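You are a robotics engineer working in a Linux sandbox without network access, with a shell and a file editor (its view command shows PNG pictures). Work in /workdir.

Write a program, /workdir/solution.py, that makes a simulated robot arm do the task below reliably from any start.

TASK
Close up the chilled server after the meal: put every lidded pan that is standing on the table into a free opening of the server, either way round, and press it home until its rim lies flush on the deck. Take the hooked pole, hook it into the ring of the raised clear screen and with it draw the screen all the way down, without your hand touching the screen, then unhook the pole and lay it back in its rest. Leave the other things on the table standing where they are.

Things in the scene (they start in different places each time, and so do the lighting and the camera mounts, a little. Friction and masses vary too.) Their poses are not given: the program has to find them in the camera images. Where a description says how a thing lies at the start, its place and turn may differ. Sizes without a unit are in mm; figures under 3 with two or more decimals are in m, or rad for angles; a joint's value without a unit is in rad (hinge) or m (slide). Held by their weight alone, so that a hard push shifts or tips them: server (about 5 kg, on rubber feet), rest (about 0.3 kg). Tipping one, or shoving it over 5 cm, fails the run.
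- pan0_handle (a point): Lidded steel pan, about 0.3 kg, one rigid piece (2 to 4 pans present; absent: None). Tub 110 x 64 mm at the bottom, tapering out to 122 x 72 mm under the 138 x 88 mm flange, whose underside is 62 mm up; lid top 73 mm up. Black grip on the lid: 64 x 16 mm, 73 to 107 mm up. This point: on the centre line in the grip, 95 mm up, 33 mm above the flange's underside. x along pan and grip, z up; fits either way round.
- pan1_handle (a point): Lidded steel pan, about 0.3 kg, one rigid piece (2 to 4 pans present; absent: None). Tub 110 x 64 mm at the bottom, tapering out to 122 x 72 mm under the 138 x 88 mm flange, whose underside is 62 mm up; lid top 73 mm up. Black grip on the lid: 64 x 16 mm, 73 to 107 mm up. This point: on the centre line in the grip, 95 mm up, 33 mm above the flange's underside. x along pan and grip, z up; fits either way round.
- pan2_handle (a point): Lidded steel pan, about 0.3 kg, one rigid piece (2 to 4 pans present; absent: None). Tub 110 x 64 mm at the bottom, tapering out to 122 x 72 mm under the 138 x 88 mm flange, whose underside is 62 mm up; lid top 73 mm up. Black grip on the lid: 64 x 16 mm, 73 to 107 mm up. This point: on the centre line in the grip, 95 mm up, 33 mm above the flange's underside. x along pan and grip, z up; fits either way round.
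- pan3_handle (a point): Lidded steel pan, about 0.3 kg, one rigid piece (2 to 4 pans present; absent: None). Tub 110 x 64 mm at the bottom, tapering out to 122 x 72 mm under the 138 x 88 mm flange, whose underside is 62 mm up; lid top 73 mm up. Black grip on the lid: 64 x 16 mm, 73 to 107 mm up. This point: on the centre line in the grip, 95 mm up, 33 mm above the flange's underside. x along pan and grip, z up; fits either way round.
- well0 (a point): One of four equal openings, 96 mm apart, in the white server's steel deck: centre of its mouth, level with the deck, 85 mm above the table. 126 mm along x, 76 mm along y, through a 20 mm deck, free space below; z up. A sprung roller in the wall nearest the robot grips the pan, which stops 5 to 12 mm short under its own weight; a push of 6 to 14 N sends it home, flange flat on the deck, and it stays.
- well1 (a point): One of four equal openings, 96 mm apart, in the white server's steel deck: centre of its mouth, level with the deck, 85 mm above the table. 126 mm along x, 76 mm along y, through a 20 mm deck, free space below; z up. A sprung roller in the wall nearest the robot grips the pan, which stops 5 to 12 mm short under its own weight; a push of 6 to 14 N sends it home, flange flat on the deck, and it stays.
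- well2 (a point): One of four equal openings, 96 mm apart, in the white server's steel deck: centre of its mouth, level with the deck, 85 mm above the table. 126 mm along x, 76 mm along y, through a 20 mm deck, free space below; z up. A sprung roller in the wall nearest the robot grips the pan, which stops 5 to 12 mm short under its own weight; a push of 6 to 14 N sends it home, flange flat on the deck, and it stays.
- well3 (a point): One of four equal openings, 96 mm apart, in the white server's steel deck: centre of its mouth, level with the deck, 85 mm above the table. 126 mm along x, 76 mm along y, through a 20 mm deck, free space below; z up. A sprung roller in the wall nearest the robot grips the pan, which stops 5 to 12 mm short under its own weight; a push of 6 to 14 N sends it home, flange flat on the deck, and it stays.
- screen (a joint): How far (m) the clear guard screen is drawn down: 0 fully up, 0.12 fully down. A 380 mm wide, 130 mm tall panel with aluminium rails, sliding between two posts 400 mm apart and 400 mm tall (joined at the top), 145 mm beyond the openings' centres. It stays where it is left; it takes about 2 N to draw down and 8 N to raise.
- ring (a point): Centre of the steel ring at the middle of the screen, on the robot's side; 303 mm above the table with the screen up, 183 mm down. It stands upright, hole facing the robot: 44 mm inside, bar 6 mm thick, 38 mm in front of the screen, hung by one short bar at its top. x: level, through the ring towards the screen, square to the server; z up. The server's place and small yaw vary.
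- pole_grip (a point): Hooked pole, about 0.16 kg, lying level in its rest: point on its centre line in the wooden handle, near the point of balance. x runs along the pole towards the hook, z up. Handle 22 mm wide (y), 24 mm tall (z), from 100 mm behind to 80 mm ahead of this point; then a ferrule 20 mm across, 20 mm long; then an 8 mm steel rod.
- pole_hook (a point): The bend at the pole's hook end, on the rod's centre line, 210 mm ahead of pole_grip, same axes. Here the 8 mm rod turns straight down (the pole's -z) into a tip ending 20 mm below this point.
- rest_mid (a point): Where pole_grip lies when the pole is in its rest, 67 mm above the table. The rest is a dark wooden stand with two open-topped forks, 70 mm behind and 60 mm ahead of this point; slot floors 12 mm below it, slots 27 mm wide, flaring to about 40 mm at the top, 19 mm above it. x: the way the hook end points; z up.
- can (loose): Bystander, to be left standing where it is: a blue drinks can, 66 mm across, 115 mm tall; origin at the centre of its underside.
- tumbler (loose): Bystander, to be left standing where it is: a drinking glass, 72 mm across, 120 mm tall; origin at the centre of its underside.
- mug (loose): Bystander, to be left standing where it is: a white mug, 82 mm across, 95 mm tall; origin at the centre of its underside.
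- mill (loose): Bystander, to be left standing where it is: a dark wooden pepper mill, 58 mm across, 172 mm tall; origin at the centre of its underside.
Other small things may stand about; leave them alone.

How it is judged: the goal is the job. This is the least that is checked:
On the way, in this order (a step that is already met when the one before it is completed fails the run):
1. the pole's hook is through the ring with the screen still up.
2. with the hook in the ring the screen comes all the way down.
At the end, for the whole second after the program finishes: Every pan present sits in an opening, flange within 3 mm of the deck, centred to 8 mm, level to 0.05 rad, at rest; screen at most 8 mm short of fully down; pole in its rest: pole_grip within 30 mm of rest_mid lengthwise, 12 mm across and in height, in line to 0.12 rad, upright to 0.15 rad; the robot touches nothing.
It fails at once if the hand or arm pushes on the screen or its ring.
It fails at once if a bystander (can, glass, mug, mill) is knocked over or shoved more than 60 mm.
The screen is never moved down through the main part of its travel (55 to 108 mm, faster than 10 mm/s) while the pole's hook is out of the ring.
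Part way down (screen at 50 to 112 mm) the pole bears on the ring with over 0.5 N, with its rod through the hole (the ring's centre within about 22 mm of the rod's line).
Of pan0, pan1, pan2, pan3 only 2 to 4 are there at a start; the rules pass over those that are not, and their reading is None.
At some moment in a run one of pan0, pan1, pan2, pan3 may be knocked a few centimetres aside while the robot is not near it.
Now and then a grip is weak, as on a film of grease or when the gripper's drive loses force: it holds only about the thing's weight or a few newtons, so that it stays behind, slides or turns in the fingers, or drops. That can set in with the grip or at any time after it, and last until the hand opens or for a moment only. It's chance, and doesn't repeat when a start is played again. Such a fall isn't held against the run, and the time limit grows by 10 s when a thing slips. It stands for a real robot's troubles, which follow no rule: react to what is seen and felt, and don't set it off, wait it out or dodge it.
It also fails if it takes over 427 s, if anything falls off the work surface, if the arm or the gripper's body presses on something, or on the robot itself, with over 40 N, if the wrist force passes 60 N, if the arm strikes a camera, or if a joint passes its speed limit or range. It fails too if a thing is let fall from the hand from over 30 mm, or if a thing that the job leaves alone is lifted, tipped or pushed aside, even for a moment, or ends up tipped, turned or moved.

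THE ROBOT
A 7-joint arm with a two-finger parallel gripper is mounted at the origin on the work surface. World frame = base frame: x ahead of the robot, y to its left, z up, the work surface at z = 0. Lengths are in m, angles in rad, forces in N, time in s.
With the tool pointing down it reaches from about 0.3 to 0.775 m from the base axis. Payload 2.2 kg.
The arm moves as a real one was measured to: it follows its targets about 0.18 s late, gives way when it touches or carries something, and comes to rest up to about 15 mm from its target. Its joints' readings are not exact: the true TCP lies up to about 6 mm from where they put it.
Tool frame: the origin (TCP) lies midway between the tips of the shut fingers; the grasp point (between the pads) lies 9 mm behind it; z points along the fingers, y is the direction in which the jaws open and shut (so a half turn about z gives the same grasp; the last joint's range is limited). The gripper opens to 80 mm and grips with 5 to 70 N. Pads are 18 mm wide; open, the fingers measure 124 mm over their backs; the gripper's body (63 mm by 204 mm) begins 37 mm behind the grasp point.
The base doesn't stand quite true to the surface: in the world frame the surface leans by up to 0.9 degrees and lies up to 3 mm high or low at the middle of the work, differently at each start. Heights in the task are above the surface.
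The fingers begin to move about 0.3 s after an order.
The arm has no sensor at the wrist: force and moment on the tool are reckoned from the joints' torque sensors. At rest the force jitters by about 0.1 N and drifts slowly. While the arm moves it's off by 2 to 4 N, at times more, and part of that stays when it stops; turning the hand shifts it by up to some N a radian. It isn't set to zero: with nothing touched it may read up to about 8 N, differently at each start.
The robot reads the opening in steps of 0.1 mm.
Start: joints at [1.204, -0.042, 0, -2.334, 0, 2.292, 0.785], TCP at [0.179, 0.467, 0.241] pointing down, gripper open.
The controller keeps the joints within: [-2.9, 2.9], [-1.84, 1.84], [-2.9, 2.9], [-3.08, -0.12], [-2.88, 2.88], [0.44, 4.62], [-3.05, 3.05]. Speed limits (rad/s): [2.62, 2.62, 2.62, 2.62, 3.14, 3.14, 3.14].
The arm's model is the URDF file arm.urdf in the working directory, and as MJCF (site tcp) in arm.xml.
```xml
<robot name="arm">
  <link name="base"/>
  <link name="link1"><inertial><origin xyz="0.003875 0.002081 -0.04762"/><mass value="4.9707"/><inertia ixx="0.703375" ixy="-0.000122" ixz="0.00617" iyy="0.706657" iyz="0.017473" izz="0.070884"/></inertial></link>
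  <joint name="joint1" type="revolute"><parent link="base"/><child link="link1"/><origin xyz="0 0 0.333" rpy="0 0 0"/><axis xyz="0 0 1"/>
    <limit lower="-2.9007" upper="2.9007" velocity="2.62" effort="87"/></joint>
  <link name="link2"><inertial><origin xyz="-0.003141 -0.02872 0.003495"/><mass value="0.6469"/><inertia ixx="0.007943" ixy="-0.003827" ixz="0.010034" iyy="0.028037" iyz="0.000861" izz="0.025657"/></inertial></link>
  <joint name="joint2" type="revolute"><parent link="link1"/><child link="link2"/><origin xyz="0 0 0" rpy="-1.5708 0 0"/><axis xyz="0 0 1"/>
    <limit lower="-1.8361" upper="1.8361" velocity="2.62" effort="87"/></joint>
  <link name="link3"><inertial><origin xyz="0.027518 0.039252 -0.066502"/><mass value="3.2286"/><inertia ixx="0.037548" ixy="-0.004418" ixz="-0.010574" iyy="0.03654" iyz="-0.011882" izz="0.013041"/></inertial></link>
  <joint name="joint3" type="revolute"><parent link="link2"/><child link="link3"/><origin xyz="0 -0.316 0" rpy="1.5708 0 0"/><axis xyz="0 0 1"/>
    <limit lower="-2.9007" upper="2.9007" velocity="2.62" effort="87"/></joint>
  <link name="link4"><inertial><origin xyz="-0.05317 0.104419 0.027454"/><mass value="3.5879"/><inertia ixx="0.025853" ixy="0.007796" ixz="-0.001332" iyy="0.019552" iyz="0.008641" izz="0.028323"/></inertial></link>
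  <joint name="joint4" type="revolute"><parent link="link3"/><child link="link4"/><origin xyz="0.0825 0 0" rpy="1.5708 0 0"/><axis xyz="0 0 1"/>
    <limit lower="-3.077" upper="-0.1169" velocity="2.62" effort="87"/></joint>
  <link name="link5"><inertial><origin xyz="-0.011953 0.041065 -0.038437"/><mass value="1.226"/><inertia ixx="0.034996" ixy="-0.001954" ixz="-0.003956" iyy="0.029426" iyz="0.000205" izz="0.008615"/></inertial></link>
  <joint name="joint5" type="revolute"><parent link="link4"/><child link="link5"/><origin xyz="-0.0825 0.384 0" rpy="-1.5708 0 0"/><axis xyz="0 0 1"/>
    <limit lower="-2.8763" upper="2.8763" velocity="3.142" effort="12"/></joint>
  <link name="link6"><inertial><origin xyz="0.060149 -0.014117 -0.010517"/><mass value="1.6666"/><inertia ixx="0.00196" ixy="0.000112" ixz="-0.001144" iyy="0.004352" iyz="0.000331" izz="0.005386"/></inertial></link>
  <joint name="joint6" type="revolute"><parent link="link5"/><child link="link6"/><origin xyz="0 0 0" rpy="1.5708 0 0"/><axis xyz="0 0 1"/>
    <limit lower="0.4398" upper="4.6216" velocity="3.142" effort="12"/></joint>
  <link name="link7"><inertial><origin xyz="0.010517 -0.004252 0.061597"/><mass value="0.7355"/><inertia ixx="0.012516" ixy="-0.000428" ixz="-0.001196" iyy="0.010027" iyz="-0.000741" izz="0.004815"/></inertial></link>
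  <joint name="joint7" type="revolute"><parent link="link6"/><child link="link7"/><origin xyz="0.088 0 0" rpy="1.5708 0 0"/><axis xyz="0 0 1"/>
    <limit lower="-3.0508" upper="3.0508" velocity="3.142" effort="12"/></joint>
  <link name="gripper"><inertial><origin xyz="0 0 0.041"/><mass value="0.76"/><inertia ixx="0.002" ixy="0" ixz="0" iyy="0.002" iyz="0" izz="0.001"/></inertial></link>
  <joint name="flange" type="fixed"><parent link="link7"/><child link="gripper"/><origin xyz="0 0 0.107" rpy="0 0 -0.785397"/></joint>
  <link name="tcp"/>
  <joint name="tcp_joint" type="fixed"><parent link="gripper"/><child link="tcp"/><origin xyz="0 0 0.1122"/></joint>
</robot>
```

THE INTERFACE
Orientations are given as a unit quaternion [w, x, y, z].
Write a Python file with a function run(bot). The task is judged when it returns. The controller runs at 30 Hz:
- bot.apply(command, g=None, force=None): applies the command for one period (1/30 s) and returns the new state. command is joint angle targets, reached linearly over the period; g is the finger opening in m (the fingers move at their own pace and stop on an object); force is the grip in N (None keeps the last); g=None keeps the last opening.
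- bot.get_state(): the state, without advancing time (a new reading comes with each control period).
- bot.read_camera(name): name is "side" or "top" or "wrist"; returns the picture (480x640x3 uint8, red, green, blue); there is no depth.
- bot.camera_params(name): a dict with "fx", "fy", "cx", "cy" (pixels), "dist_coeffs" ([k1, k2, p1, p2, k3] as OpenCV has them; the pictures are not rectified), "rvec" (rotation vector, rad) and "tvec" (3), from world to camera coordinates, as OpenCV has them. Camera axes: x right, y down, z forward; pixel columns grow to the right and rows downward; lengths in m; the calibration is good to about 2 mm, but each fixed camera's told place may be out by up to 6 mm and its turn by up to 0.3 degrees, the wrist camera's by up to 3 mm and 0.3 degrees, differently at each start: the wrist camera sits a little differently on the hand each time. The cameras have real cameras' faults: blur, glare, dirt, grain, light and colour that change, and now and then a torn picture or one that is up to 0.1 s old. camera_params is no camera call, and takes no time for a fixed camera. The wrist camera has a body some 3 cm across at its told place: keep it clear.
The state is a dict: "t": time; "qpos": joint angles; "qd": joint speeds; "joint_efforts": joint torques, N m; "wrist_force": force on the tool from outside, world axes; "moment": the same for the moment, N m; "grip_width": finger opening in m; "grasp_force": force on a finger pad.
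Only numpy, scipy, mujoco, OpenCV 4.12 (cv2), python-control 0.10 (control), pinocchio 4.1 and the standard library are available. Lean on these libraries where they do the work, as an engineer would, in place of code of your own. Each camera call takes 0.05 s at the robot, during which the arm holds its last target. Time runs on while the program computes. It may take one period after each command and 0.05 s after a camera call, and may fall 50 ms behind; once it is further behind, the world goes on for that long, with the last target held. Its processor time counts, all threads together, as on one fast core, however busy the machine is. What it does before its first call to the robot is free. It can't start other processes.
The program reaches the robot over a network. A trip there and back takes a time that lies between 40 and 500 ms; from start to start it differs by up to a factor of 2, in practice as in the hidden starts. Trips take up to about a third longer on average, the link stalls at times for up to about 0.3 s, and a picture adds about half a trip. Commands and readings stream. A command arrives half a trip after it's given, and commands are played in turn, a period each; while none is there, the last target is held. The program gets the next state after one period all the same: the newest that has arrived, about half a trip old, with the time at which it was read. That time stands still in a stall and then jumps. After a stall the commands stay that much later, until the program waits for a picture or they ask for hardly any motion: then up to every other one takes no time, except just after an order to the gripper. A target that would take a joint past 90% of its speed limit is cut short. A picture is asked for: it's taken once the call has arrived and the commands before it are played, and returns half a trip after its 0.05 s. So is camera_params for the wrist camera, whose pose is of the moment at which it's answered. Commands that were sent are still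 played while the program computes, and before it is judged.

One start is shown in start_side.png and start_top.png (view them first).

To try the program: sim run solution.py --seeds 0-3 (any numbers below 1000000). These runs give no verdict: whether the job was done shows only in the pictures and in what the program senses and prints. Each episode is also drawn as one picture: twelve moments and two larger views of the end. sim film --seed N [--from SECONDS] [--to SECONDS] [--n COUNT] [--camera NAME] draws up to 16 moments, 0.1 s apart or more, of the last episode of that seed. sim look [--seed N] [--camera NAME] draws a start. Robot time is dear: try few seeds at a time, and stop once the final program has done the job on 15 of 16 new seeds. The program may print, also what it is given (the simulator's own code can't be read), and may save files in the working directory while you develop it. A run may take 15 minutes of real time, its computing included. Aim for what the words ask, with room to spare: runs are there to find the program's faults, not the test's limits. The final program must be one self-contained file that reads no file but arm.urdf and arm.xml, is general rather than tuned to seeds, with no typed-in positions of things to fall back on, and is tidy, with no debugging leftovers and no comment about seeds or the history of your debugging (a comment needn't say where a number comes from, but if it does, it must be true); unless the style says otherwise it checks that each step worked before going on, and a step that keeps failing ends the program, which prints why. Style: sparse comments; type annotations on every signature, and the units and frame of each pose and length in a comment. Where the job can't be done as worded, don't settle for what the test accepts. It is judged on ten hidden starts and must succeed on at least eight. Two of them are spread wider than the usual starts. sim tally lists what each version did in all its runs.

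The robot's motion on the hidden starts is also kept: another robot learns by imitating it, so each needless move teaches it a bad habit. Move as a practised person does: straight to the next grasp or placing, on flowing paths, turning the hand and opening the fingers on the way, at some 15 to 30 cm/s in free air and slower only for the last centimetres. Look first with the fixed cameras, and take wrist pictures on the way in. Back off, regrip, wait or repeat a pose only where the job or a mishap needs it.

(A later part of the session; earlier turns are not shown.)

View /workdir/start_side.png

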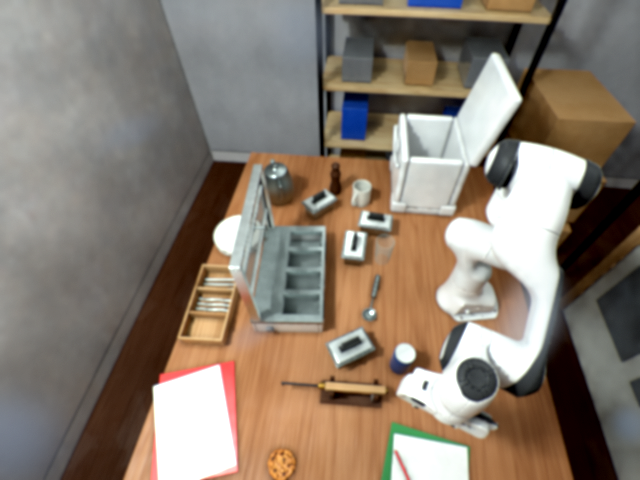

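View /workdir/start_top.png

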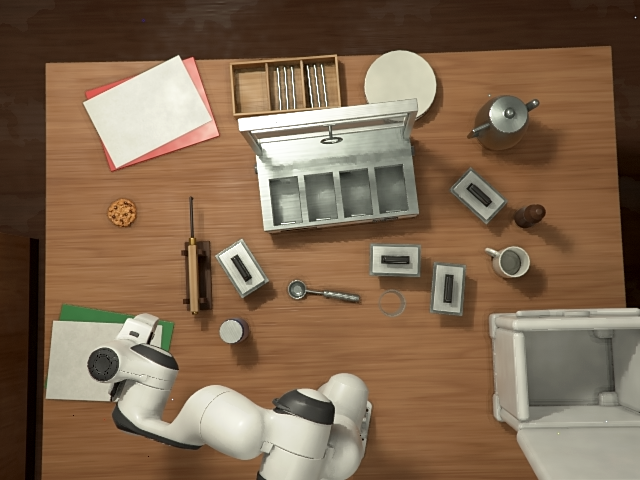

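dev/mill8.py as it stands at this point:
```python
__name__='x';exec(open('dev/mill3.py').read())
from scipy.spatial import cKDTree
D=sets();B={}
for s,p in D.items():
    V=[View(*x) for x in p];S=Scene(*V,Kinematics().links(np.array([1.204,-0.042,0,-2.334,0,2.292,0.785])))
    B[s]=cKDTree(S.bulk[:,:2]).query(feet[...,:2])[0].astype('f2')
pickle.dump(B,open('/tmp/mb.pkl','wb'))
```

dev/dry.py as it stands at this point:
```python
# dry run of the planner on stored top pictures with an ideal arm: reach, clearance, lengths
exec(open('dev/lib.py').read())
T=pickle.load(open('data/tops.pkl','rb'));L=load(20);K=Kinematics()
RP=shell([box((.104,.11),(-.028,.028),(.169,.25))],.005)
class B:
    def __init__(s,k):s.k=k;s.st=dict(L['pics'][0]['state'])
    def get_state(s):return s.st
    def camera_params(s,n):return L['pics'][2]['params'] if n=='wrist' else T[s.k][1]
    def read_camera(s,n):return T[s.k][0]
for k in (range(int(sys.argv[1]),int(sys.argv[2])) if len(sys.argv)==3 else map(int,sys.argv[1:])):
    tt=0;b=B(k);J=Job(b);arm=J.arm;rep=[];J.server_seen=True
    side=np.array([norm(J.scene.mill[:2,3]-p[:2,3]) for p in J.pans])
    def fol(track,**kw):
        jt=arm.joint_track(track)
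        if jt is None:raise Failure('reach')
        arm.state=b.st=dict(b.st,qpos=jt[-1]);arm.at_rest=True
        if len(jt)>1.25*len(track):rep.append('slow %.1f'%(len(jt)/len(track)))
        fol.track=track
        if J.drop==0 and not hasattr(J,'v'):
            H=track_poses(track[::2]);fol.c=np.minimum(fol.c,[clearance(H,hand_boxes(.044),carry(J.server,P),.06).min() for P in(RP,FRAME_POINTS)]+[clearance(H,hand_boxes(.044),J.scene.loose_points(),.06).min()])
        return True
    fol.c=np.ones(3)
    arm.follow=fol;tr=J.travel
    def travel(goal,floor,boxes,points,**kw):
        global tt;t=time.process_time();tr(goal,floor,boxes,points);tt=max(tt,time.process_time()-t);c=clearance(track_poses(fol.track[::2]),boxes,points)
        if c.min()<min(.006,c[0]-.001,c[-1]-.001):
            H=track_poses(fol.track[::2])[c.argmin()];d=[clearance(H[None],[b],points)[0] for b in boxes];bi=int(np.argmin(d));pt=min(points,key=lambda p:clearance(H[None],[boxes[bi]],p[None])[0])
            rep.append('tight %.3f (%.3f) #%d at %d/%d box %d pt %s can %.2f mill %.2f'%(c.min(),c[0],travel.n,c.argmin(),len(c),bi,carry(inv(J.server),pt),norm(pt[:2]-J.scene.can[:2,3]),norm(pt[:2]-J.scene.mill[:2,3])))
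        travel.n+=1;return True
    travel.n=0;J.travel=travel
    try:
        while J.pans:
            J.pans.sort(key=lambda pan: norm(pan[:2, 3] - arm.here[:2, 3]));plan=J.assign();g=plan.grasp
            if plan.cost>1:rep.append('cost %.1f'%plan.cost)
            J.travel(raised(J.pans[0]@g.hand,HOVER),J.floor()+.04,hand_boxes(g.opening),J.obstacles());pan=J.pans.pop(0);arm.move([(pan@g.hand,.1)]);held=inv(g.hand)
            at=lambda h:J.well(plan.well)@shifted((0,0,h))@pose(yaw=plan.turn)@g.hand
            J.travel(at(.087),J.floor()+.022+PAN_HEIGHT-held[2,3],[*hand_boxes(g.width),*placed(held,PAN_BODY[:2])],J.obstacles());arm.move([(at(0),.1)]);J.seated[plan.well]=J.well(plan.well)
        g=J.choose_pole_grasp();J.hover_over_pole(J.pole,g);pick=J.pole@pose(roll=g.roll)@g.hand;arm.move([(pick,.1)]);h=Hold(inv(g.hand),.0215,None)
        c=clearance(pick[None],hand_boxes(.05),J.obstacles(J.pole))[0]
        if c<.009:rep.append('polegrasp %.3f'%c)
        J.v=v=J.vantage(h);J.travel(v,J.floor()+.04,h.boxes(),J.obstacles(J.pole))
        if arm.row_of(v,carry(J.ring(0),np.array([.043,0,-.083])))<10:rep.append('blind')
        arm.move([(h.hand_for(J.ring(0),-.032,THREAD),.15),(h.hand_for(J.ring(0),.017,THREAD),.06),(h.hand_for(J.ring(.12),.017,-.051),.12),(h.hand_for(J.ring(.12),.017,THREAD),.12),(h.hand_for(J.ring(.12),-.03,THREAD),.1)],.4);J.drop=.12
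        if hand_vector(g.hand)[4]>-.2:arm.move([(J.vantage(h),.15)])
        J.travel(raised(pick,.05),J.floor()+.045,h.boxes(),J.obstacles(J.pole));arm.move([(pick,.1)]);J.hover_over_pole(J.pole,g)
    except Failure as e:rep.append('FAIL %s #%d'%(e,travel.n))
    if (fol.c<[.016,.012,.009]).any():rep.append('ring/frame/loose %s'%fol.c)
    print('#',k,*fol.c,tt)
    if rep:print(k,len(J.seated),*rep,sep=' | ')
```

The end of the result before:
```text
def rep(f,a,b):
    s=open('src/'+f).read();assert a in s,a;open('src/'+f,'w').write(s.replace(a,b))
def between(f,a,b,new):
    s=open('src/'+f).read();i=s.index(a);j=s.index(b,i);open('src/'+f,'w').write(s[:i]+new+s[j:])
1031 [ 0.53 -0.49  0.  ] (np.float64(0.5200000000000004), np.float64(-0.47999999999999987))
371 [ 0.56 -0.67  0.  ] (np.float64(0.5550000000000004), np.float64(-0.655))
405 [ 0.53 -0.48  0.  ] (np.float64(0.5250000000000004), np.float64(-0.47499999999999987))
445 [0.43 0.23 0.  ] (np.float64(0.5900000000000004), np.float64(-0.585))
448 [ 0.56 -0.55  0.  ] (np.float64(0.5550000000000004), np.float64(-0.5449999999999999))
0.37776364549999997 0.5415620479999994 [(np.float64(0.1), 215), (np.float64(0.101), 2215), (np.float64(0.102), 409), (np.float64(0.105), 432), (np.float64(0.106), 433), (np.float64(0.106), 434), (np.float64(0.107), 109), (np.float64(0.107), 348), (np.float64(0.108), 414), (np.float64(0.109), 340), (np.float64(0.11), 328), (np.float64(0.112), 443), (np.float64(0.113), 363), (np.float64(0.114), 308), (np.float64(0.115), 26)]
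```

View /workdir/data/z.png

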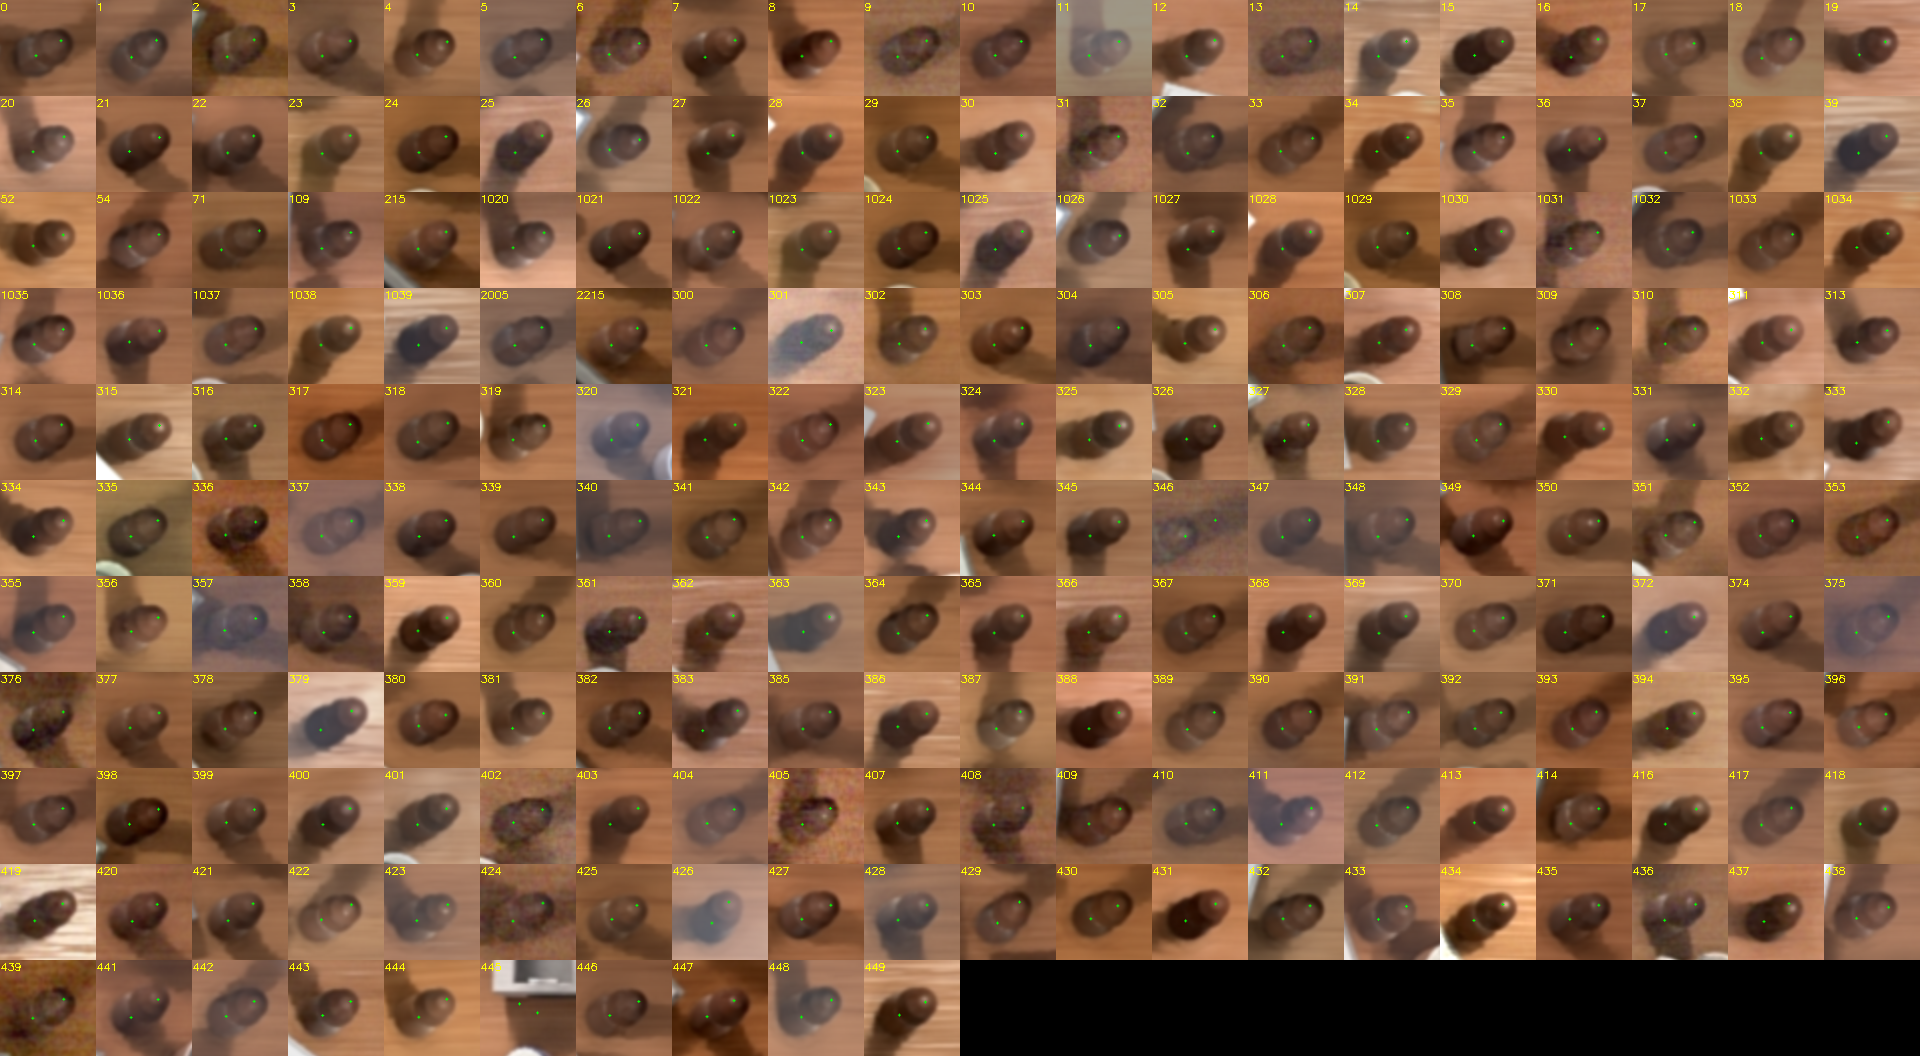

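```bash
cd /workdir && cat > dev/dry.py <<'E'
# dry run of the planner on stored start pictures with an ideal arm: reach, clearance
__name__='x';exec(open('dev/mill3.py').read())
np.set_printoptions(precision=3)
T=sets();L=load(20);RP=shell([box((.104,.11),(-.028,.028),(.169,.25))],.005)
class B:
    def __init__(s,k):s.k=k;s.st=dict(L['pics'][0]['state'])
    def get_state(s):return s.st
    def camera_params(s,n):return L['pics'][2]['params'] if n=='wrist' else T[s.k][n=='side'][1]
    def read_camera(s,n):return T[s.k][n=='side'][0]
ks=[k for k in T if k<1000];ks=ks[int(sys.argv[1])::4] if len(sys.argv)==2 else map(int,sys.argv[2:])
for k in ks:
    b=B(k);W=World(b);arm=W.arm;rep=[];W.server_seen=True;P,S=PanJob(W),ScreenJob(W);st={'n':0,'c':np.ones(3),'pan':True}
    top=View(*T[k][0]);sc=[s for s,p in search_table(top,PAN,PAN_HEIGHT,HALF_TURN,count=8) if not inside(W.server,CABINET,p[:3,3],.02)]
    if any(.78<s<.92 for s in sc) or not 2<=len(W.pans)<=4:rep.append('pans %s'%np.array(sc[:5]))
    c=W.scene.can[:2,3]
    if norm(c-[.29,.19])>.09:rep.append('can %s'%c)
    def fol(track,**kw):
        jt=arm.joint_track(track)
        if jt is None:raise Failure('reach')
        arm.state=b.st=dict(b.st,qpos=jt[-1]);arm.at_rest=True;st['t']=track
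        if len(jt)>1.25*len(track):rep.append('slow %.1f'%(len(jt)/len(track)))
        if st['pan']:
            H=track_poses(track[::2]);st['c']=np.minimum(st['c'],[clearance(H,hand_boxes(.044),p,.06).min() for p in(carry(W.server,RP),carry(W.server,FRAME_POINTS),W.scene.loose_points())])
        return True
    arm.follow=fol;tr=W.travel
    def travel(goal,floor,boxes,points,**kw):
        tr(goal,floor,boxes,points);H=track_poses(st['t'][::2]);c=clearance(H,boxes,points)
        if c.min()<min(.006,c[0]-.001,c[-1]-.001):
            h=H[c.argmin()];bi=int(np.argmin([clearance(h[None],[x],points)[0] for x in boxes]));pt=min(points,key=lambda p:clearance(h[None],[boxes[bi]],p[None])[0])
            rep.append('tight %.3f (%.3f) #%d at %d/%d box %d pt %s can %.2f mill %.2f'%(c.min(),c[0],st['n'],c.argmin(),len(c),bi,carry(inv(W.server),pt),norm(pt[:2]-W.scene.can[:2,3]),norm(pt[:2]-W.scene.mill[:2,3])))
        st['n']+=1;return True
    W.travel=travel
    try:
        while W.pans:
            W.pans.sort(key=lambda pan:distance(pan,arm.here));plan=P.assign();g=plan.grasp
            if plan.cost>1.2:rep.append('cost %.1f'%plan.cost)
            W.travel(raised(g.on(W.pans[0]),HOVER),W.floor()+.04,hand_boxes(g.opening),W.obstacles());pan=W.pans.pop(0);arm.move([(g.on(pan),.1)]);P.held=inv(g.hand);P.width=g.width
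            P.bring(plan);arm.move([(P.hand_at(plan,0),.1)]);W.seated[plan.well]=W.well(plan.well)
        S.choose_grasp();g=S.grasp;S.hover(W.pole);pick=g.on(W.pole);arm.move([(pick,.1)]);h=Hold(inv(g.hand),.0215,None);st['pan']=False
        c=clearance(pick[None],hand_boxes(.05),W.obstacles(W.pole))[0]
        if c<.009:rep.append('polegrasp %.3f'%c)
        v=S.vantage(h);W.travel(v,W.floor()+.04,h.boxes(),W.obstacles(W.pole))
        if arm.row_of(v,carry(W.ring(0),np.array([.043,0,-.083])))<10:rep.append('blind')
        arm.move([(h.hand_for(W.ring(d),a,u),.1) for d,a,u in((0,-.032,THREAD),(0,.017,THREAD),(.12,.017,-.051),(.12,.017,THREAD),(.12,-.03,THREAD))],.4);W.drop=.12
        if hand_vector(g.hand)[4]>-.2:arm.move([(S.vantage(h),.15)])
        W.travel(raised(pick,.05),W.floor()+.045,h.boxes(),W.obstacles(W.pole));arm.move([(pick,.1)]);S.hover(W.pole)
    except Failure as e:rep.append('FAIL %s #%d'%(e,st['n']))
    if (st['c']<[.016,.012,.009]).any():rep.append('ring/frame/loose %s'%st['c'])
    if rep:print(k,len(W.seated),*rep,sep=' | ',flush=True)
E
export OMP_NUM_THREADS=1 OPENBLAS_NUM_THREADS=1; for i in 0 1 2 3; do python dev/dry.py $i > /tmp/dry$i.txt 2>&1 & done; wait; cat /tmp/dry?.txt | sort -n | cut -c1-250
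```

```text
5 | 2 | can [0.16  0.323]
9 | 3 | can [0.357 0.357]
11 | 2 | can [0.285 0.323]
14 | 4 | can [0.24  0.325]
15 | 2 | can [0.327 0.275]
19 | 2 | can [0.332 0.285]
25 | 2 | can [0.197 0.343]
26 | 4 | can [0.432 0.188]
27 | 4 | can [0.187 0.3  ]
32 | 4 | cost 1.4
33 | 3 | can [0.19  0.265] | tight 0.001 (0.012) #1 at 5/30 box 5 pt [-0.074  0.134  0.   ] can 0.26 mill 0.78
35 | 3 | can [0.202 0.338]
36 | 2 | can [0.347 0.263]
52 | 4 | ring/frame/loose [0.026 0.01  0.02 ]
109 | 2 | can [0.18  0.247] | slow 1.3
301 | 4 | can [0.24  0.273]
304 | 3 | can [0.292 0.28 ]
310 | 4 | tight -0.002 (-0.000) #5 at 3/37 box 5 pt [-0.094 -0.36  -0.012] can 0.61 mill 0.22
316 | 2 | can [0.227 0.302]
319 | 2 | can [0.227 0.275]
329 | 2 | tight 0.003 (0.012) #1 at 5/30 box 5 pt [-0.074  0.153  0.   ] can 0.23 mill 0.73
333 | 2 | can [0.352 0.275]
334 | 4 | can [0.197 0.338]
340 | 4 | can [0.255 0.292]
346 | 3 | tight 0.002 (0.012) #1 at 5/39 box 5 pt [-0.074 -0.115  0.   ] can 0.35 mill 0.44
349 | 4 | can [0.17  0.295]
362 | 4 | can [0.265 0.375] | tight -0.000 (0.012) #3 at 5/35 box 5 pt [-0.074 -0.134  0.   ] can 0.52 mill 0.42
365 | 3 | can [0.295 0.285]
370 | 4 | can [0.467 0.088]
380 | 4 | can [0.217 0.288]
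388 | 4 | can [0.222 0.357]
389 | 2 | tight 0.006 (0.013) #1 at 5/31 box 5 pt [-0.074  0.095  0.   ] can 0.24 mill 0.69
393 | 2 | can [0.427 0.173]
407 | 2 | can [0.24 0.37] | slow 1.7
408 | 2 | can [0.33  0.275]
413 | 2 | cost 1.6 | ring/frame/loose [0.04  0.008 0.054]
419 | 2 | can [0.337 0.388] | slow 1.3
421 | 2 | can [0.282 0.28 ]
428 | 3 | can [0.342 0.28 ]
431 | 3 | can [0.187 0.343]
436 | 4 | can [0.175 0.33 ] | tight 0.006 (0.013) #1 at 5/30 box 5 pt [-0.074  0.153  0.   ] can 0.29 mill 0.78
441 | 3 | tight 0.005 (0.013) #1 at 5/31 box 5 pt [-0.074  0.115  0.   ] can 0.27 mill 0.57
443 | 3 | can [0.32 0.29]
446 | 2 | can [0.167 0.24 ]
```

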